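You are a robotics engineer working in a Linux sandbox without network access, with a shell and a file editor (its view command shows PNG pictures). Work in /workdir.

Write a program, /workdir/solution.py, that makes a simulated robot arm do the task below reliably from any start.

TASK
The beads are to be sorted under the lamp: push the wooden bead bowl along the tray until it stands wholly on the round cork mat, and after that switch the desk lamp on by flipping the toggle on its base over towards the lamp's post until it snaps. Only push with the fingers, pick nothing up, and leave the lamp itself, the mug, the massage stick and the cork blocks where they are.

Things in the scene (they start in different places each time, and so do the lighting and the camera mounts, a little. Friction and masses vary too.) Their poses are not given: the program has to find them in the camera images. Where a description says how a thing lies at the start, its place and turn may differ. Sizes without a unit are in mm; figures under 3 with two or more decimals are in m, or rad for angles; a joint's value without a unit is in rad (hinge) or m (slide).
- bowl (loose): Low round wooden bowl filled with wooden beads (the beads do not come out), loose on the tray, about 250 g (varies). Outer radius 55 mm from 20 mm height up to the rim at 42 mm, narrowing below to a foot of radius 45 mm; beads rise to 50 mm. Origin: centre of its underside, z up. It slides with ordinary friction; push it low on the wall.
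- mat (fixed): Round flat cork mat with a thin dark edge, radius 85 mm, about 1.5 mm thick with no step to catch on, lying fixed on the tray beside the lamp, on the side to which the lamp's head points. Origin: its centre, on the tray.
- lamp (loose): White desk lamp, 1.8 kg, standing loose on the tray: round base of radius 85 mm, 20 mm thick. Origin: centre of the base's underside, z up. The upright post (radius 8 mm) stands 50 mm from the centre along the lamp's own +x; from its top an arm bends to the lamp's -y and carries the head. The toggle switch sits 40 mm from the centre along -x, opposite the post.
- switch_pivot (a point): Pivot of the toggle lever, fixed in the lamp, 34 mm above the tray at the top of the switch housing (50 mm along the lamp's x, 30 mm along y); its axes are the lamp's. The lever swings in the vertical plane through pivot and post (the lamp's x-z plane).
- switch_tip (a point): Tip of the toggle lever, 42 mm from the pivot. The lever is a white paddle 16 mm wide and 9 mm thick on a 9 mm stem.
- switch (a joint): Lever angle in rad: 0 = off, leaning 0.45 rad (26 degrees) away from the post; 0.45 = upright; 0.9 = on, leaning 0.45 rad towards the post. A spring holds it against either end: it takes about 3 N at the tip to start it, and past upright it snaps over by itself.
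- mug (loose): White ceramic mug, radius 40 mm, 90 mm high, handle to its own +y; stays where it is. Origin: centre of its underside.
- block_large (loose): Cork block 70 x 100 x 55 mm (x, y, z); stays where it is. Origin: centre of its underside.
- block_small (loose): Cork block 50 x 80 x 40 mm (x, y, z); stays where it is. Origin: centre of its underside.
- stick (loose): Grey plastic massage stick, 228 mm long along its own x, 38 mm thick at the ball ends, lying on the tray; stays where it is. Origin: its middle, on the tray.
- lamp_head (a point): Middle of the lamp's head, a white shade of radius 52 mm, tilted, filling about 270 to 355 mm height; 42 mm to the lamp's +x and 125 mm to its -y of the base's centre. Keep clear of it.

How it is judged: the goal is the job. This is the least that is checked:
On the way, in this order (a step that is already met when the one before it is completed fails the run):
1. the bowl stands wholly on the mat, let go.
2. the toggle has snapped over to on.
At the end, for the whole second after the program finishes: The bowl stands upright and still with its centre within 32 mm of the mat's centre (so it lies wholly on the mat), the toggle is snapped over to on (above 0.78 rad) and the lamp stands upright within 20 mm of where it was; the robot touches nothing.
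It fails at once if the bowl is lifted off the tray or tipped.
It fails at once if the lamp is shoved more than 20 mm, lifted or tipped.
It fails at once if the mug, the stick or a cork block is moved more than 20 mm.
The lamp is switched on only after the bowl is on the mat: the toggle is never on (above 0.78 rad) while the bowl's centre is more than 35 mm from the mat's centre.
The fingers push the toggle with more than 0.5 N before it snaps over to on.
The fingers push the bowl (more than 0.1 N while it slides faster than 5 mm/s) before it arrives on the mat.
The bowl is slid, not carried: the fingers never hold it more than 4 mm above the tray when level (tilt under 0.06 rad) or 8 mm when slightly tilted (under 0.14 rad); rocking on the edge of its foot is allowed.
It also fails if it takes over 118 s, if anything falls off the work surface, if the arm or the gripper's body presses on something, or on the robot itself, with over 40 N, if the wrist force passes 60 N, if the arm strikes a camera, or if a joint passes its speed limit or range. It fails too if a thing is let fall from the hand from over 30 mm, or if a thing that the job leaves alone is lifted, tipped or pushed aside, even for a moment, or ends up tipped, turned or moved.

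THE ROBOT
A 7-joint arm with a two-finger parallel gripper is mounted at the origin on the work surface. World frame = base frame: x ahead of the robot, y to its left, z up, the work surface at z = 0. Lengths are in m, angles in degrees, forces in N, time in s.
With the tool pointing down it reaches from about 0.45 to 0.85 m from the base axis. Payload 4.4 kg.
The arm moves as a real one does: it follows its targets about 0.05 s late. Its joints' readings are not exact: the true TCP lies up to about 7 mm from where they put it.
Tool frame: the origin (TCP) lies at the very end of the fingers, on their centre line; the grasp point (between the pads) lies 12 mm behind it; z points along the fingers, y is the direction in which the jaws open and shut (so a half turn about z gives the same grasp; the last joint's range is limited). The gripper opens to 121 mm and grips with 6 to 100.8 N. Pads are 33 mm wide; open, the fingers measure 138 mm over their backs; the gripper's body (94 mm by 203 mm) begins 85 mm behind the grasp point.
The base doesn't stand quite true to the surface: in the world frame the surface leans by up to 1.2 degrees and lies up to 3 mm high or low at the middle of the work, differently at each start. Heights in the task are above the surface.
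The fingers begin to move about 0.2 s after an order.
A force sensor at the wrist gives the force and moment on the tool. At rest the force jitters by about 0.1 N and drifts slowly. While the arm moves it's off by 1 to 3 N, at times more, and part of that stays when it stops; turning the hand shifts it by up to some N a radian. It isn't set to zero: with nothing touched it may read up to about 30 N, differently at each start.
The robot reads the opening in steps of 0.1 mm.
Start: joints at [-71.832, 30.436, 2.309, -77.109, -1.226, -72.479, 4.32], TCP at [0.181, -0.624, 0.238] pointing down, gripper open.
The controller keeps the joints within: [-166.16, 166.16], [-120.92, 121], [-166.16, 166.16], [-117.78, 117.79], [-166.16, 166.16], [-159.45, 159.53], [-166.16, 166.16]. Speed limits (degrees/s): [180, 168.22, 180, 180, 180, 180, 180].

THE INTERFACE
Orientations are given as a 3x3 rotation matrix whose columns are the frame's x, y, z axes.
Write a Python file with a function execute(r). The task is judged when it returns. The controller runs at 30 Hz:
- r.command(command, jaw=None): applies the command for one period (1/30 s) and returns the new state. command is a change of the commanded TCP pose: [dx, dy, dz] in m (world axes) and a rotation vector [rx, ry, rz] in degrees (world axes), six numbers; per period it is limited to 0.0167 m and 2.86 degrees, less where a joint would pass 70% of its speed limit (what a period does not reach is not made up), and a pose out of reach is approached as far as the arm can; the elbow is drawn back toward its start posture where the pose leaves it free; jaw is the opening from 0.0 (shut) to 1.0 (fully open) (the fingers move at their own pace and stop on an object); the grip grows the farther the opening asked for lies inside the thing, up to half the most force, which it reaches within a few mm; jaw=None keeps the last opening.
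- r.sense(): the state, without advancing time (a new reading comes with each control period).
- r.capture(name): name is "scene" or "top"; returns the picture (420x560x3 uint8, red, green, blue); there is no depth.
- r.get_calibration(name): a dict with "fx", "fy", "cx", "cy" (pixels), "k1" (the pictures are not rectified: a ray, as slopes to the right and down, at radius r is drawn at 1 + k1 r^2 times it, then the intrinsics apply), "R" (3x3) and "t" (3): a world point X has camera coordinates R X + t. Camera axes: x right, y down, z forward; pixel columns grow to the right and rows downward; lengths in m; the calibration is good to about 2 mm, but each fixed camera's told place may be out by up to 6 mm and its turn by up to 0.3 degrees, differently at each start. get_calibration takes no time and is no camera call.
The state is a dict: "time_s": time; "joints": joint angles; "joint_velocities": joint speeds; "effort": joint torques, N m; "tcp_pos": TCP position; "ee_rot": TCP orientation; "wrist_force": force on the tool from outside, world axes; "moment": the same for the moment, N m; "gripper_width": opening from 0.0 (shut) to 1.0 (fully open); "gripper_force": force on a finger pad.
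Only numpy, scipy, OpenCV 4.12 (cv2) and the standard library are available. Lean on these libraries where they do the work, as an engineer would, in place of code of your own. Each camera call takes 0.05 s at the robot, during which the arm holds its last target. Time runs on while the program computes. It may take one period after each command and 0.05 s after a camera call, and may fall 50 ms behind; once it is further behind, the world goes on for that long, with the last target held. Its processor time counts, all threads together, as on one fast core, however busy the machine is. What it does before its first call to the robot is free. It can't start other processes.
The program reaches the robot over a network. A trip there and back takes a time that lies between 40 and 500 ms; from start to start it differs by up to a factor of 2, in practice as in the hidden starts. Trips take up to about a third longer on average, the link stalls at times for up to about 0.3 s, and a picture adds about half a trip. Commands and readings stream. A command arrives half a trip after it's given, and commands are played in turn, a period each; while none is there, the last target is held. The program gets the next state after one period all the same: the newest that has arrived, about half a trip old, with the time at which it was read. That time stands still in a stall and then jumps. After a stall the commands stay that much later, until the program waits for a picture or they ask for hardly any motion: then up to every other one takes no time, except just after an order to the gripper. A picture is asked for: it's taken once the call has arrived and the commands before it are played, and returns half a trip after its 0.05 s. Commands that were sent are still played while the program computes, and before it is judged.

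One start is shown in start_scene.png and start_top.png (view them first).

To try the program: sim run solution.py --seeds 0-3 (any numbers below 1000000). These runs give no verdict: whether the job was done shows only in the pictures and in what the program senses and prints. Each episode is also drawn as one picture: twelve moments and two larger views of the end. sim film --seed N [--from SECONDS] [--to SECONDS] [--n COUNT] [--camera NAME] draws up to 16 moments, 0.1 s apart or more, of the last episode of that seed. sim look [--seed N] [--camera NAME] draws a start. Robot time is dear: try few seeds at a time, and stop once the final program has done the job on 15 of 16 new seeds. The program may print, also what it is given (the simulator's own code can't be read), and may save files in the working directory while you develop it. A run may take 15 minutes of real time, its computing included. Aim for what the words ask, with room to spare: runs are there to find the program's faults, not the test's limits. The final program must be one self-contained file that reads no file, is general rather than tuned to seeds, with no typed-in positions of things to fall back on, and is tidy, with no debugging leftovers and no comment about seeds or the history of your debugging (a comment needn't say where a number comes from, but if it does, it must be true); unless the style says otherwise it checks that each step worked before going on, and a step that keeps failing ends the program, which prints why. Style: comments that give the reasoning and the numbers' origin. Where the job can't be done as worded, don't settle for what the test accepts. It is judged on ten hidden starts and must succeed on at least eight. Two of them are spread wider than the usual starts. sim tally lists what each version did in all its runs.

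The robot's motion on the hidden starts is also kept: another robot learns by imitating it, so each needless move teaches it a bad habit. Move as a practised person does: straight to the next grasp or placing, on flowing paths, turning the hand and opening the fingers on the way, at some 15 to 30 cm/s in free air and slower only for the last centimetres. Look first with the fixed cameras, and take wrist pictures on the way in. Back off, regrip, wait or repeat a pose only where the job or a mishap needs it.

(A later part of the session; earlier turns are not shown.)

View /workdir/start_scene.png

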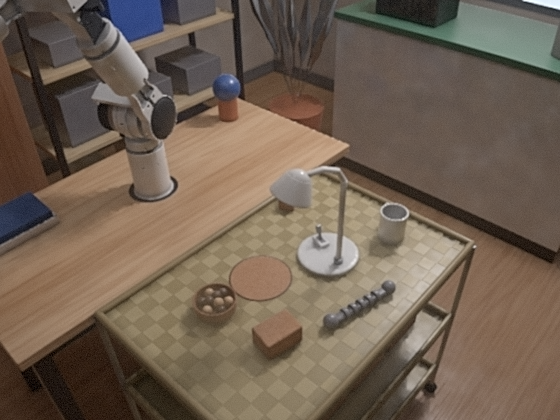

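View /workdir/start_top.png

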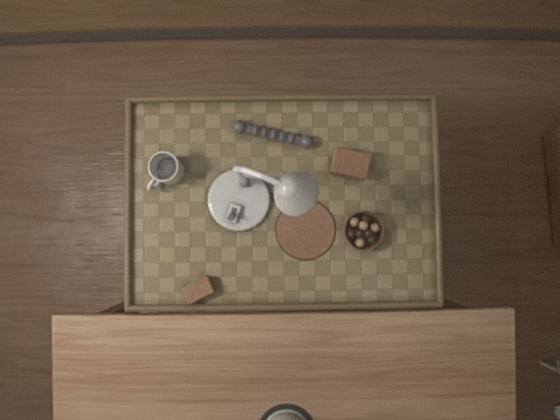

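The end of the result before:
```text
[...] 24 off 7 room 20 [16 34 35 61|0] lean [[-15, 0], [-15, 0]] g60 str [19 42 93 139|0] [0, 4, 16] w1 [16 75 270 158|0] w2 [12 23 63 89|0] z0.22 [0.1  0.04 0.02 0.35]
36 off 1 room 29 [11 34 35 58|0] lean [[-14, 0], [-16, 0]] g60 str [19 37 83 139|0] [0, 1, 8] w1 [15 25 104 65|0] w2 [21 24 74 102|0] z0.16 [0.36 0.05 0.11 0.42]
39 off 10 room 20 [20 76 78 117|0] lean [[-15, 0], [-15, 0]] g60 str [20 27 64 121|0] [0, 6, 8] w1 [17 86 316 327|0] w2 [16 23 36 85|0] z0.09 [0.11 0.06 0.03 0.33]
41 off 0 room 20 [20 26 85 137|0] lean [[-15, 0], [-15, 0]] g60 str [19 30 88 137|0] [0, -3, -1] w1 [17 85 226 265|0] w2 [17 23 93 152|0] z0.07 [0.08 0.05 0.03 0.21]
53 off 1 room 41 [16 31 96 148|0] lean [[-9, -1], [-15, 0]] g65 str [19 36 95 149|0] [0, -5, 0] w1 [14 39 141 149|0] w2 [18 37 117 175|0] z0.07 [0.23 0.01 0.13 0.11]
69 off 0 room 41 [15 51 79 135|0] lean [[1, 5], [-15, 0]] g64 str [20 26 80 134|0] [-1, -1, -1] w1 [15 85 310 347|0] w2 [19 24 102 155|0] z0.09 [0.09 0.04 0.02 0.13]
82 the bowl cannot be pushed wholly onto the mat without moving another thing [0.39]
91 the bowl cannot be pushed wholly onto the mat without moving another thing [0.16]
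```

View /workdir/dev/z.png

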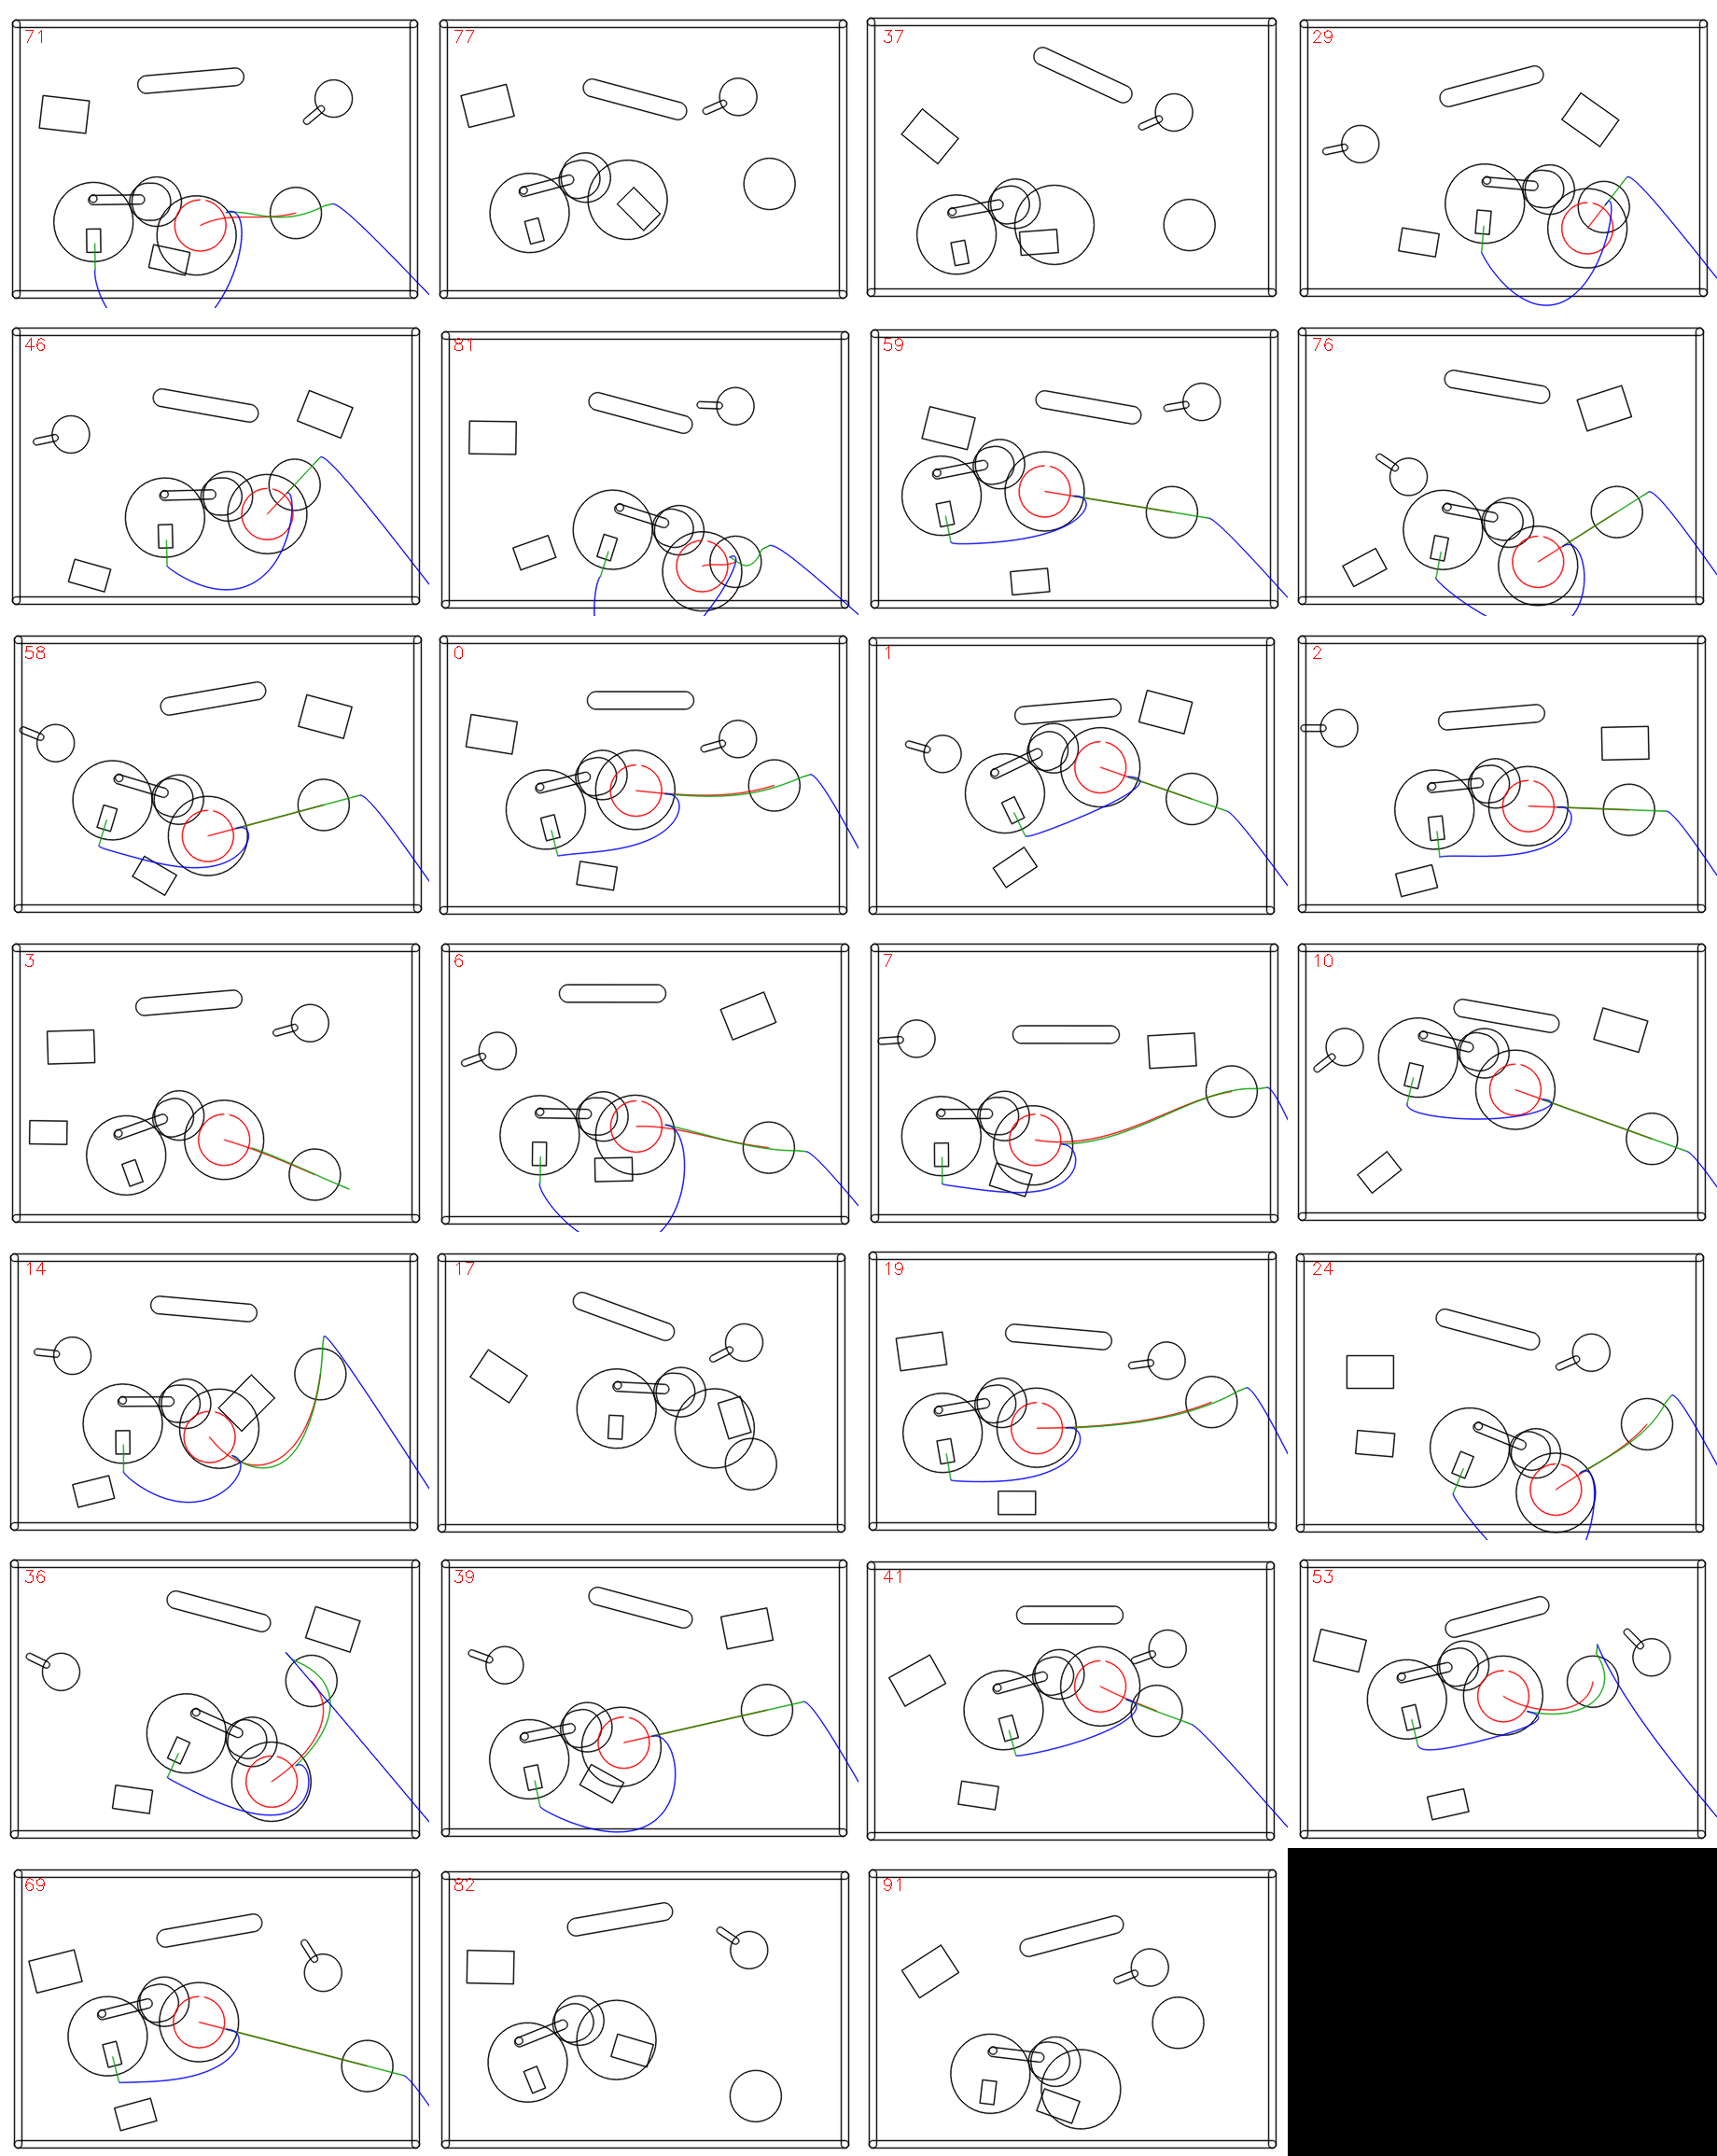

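```bash
cd /workdir; cat > dev/ed.py <<'E'
class Ed:
    def __init__(s,f): s.f=f; s.s=open(f).read()
    def rep(s,a,b):
        assert s.s.count(a)==1,(s.s.count(a),a)
        s.s=s.s.replace(a,b); open(s.f,'w').write(s.s)
    def span(s,a,b,new):
        i=s.s.index(a);j=s.s.index(b,i); s.s=s.s[:i]+new+s.s[j:]; open(s.f,'w').write(s.s)
E
PYTHONPATH=dev python3 - <<'E'
from ed import Ed
e=Ed('dev/p1.py')
e.span("    cork = np.min([v.evidence","    free = solid",'''    mat = prisms_at(scene.poses["mat"], [(0, 0, 0, 0, MAT_RADIUS + 0.003, 0, 0.001)])
    # A picture says nothing where the place is hidden or has the mat behind it.
    shown = [np.where(v.clear_of(mat, 0) > 0, v.cork, np.nan) for v in views]
    cork = np.fmin(*(v.evidence(c, solid[6], known, hidden=np.nan) for v, c in zip(views, shown)))
    cork = np.nan_to_num(cork, nan=0.3)
''')
e.rep("if fill.max() < 0.4:","if fill.max() < 0.2:");e.rep("[best] > 0.4]","[best] > max(0.15, fill.max() - 0.8)]")
e.rep("score = 0.5 * fill[k, i, j]","score = fill[k, i, j].astype(float)")
e.rep('''    x, y, z = (np.ascontiguousarray(points[..., i]) for i in range(3))
''','''    x, y, z = (np.ascontiguousarray(points[..., i]) for i in range(3))
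''')
e=Ed('dev/p2.py')
e.rep("        states[..., YAW:GAP] += x[:, None, 12:] * np.sin(np.pi * u)[:, None] ** 2\n","        states[..., YAW:GAP] += bezier(np.pad(x[:, 12:].reshape(-1, 2, 3), NO_ENDS), u)\n")
e.rep("np.r_[np.linspace(first, last, 4).ravel(), 0, 0, 0]","np.r_[np.linspace(first, last, 4).ravel(), np.zeros(6)]")
e.rep("[0.03] * 6, [0.10] * 3, [0.01] * 3]","[0.07] * 6, [0.10] * 3, [0.004, 0.01, 0.01] * 2]")
e.rep("bow, bow, np.zeros(6)]","bow, bow, np.zeros(9)]");e.rep("[0.3] * 3])","[0.3] * 6])")
e.rep("NO_ENDS","((0, 0), (1, 1), (0, 0))")
e.rep("3 * stack(short.max(axis=1), off), 0.1 * sharp, weights * (x - plain)])","3 * stack(short.max(axis=1), off), 0.1 * sharp,\n                          0.03 * np.diff(course), weights * (x - plain)])")
e.rep("+ [(0, -0.4, 0.4, 0.05, 0.02)] * 4          #","+ [(0, -0.4, 0.4, 0.1 * length, 0.02)] * 4  #")
e.rep("leaning(lamp[2], x[:, 1:2], x[:, 2:3])","leaning(lamp[2], x[:, 1:2] + x[:, 3:] * s / STROKE_OVER, x[:, 2:3])")
e.rep('''    # Turn from the lamp's x, lean ahead, lean aside.
    plain, weights = np.array([0, -0.08, 0]), np.array([0.02, 0.015, 0.008])''','''    # Turn from the lamp's x, lean ahead, lean aside, change of the lean ahead in the stroke.
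    # Close to the base the wrist must lean out, and then straighten to stay off the post.
    plain, weights = np.array([0, -0.08, 0, 0]), np.array([0.02, 0.015, 0.012, 0.04])''')
e.rep("plain, 0.2, np.array([-0.3, -0.17, -0.4]), np.array([0.3, 0.25, 0.4]))","plain, 0.2, (-0.3, -0.12, -0.4, -0.1), (0.3, 0.25, 0.4, 0.01))")
E
rm dev/data/c*.pkl; cat dev/p1.py dev/p2.py > dev/p12.py; OPENBLAS_NUM_THREADS=1 python3 dev/tplan.py p12 71 77 37 29 46 81 59 76 58 0 1 2 3 6 7 10 14 17 19 24 36 39 41 53 69 82 91
```

View /workdir/dev/z.png

```text
71 off 23 room 7 [20 92 93 136|0] lean [[-15, 0], [-15, 0]] g60 str [20 30 79 138|0] [0, 3, 5] w1 [17 86 293 324|0] w2 [16 17 32 79|1] z0.11 [0.09 0.04 0.03 0.31]
77 the bowl cannot be pushed wholly onto the mat without moving another thing [0.37]
37 the bowl cannot be pushed wholly onto the mat without moving another thing [0.34]
29 off 0 room 75 [20 30 45 58|0] lean [[-15, 0], [-15, 0]] g60 str [20 26 62 121|0] [-2, 10, 5] w1 [17 64 115 97|0] w2 [20 20 32 82|1] z0.10 [0.02 0.11 0.03 0.35]
46 off 0 room 74 [18 60 74 80|0] lean [[-15, 0], [-15, 0]] g60 str [20 26 57 116|0] [-5, 11, 3] w1 [17 64 171 128|0] w2 [20 23 39 83|0] z0.08 [0.02 0.11 0.03 0.72]
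81 off 11 room 19 [20 78 64 101|0] lean [[-15, 0], [-15, 0]] g60 str [21 28 62 115|0] [0, 12, 10] w1 [17 86 148 171|0] w2 [20 14 35 85|1] z0.18 [0.09 0.04 0.03 0.35]
59 off 0 room 81 [20 105 100 156|0] lean [[-15, 0], [-15, 0]] g60 str [19 36 97 153|0] [0, -5, 0] w1 [17 86 310 341|0] w2 [16 22 91 144|0] z0.07 [0.02 0.01 0.03 0.15]
76 off 9 room 20 [20 49 48 82|0] lean [[-15, 0], [-15, 0]] g60 str [20 26 62 117|0] [0, 10, 9] w1 [17 86 253 215|0] w2 [20 23 71 129|0] z0.15 [0.07 0.04 0.03 0.43]
58 off 0 room 53 [20 68 59 108|0] lean [[-15, 0], [-15, 0]] g60 str [19 36 100 159|0] [0, -5, 0] w1 [17 82 308 310|0] w2 [21 23 62 111|0] z0.10 [0.02 0.01 0.03 0.37]
0 off 5 room 20 [20 25 73 122|0] lean [[-15, 0], [-15, 0]] g60 str [20 26 84 136|0] [0, 1, -2] w1 [17 86 292 309|0] w2 [16 25 74 126|0] z0.07 [0.1  0.04 0.03 0.16]
1 off 0 room 51 [20 67 101 150|0] lean [[-15, 0], [-15, 0]] g60 str [15 26 81 127|0] [1, -1, 0] w1 [17 86 316 340|0] w2 [15 25 89 148|0] z0.07 [0.02 0.04 0.03 0.24]
2 off 0 room 49 [20 61 78 120|0] lean [[-15, 0], [-15, 0]] g60 str [18 26 83 135|0] [-1, 4, -2] w1 [17 86 302 312|0] w2 [16 24 60 107|0] z0.07 [0.03 0.05 0.04 0.15]
3 off 0 room 31 [16 91 111 158|0] lean [[-15, 0], [-16, -1]] g60 str [22 22 35 80|0] [-17, 14, -9] w1 [16 86 316 347|0] w2 [17 23 34 80|0] z0.09 [0.12 0.05 0.03 0.3 ]
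6 off 18 room 12 [20 96 77 121|0] lean [[-15, 0], [-15, 0]] g60 str [20 29 78 137|0] [0, 3, 4] w1 [17 86 316 340|0] w2 [17 18 31 80|1] z0.09 [0.08 0.04 0.03 0.37]
7 off 13 room 17 [15 70 59 109|0] lean [[6, -4], [-15, 0]] g77 str [20 34 89 149|0] [0, -1, 3] w1 [16 83 296 326|0] w2 [21 23 49 97|0] z0.10 [0.18 0.06 0.04 0.38]
10 off 0 room 43 [15 90 89 149|0] lean [[1, 5], [-15, 0]] g64 str [19 36 98 157|0] [0, -5, 0] w1 [15 85 291 341|0] w2 [17 23 112 170|0] z0.07 [0.09 0.01 0.03 0.2 ]
14 off 27 room 3 [15 57 35 99|1] lean [[-17, -4], [-5, -5]] g67 str [20 32 86 145|0] [0, 0, 2] w1 [15 86 235 110|0] w2 [16 23 66 114|0] z0.08 [0.13 0.04 0.11 0.21]
17 off 0 room 74 [20 91 98 157|0] lean [[-15, 0], [-15, 0]] g60 str [20 26 83 137|0] [0, 1, -1] w1 [17 86 217 267|0] w2 [17 22 83 130|0] z0.07 [0.02 0.04 0.03 0.21]
19 off 3 room 20 [20 25 77 131|0] lean [[-15, 0], [-15, 0]] g60 str [20 30 87 145|0] [0, -1, 1] w1 [17 86 297 309|0] w2 [16 23 73 121|0] z0.07 [0.06 0.03 0.03 0.2 ]
24 off 7 room 20 [16 41 40 68|0] lean [[-14, -1], [-15, 0]] g55 str [20 33 71 125|0] [0, 8, 10] w1 [16 76 265 160|0] w2 [20 23 85 137|0] z0.16 [0.09 0.04 0.03 0.44]
36 off 9 room 29 [13 26 35 50|0] lean [[-10, -3], [-17, 0]] g57 str [20 31 80 139|0] [0, 2, 5] w1 [15 24 99 69|0] w2 [17 16 28 75|1] z0.11 [0.27 0.1  0.14 0.38]
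39 off 10 room 20 [20 76 78 117|0] lean [[-15, 0], [-15, 0]] g60 str [20 25 73 131|0] [0, 6, 4] w1 [17 86 316 327|0] w2 [15 24 48 94|0] z0.07 [0.13 0.03 0.04 0.36]
41 off 2 room 20 [20 25 86 136|0] lean [[-15, 0], [-15, 0]] g60 str [19 32 90 140|0] [0, -3, -1] w1 [17 86 226 265|0] w2 [17 24 99 157|0] z0.07 [0.07 0.07 0.03 0.19]
53 off 4 room 41 [12 32 95 151|0] lean [[-5, -1], [-16, 0]] g69 str [19 36 95 148|0] [0, -5, 0] w1 [12 37 149 170|0] w2 [16 24 100 159|0] z0.07 [0.23 0.01 0.13 0.14]
69 off 0 room 41 [15 52 79 135|0] lean [[1, 5], [-15, 0]] g64 str [20 29 87 141|0] [0, -1, -1] w1 [15 85 311 347|0] w2 [18 23 89 140|0] z0.07 [0.1  0.06 0.03 0.21]
82 the bowl cannot be pushed wholly onto the mat without moving another thing [0.31]
91 the bowl cannot be pushed wholly onto the mat without moving another thing [0.23]
```

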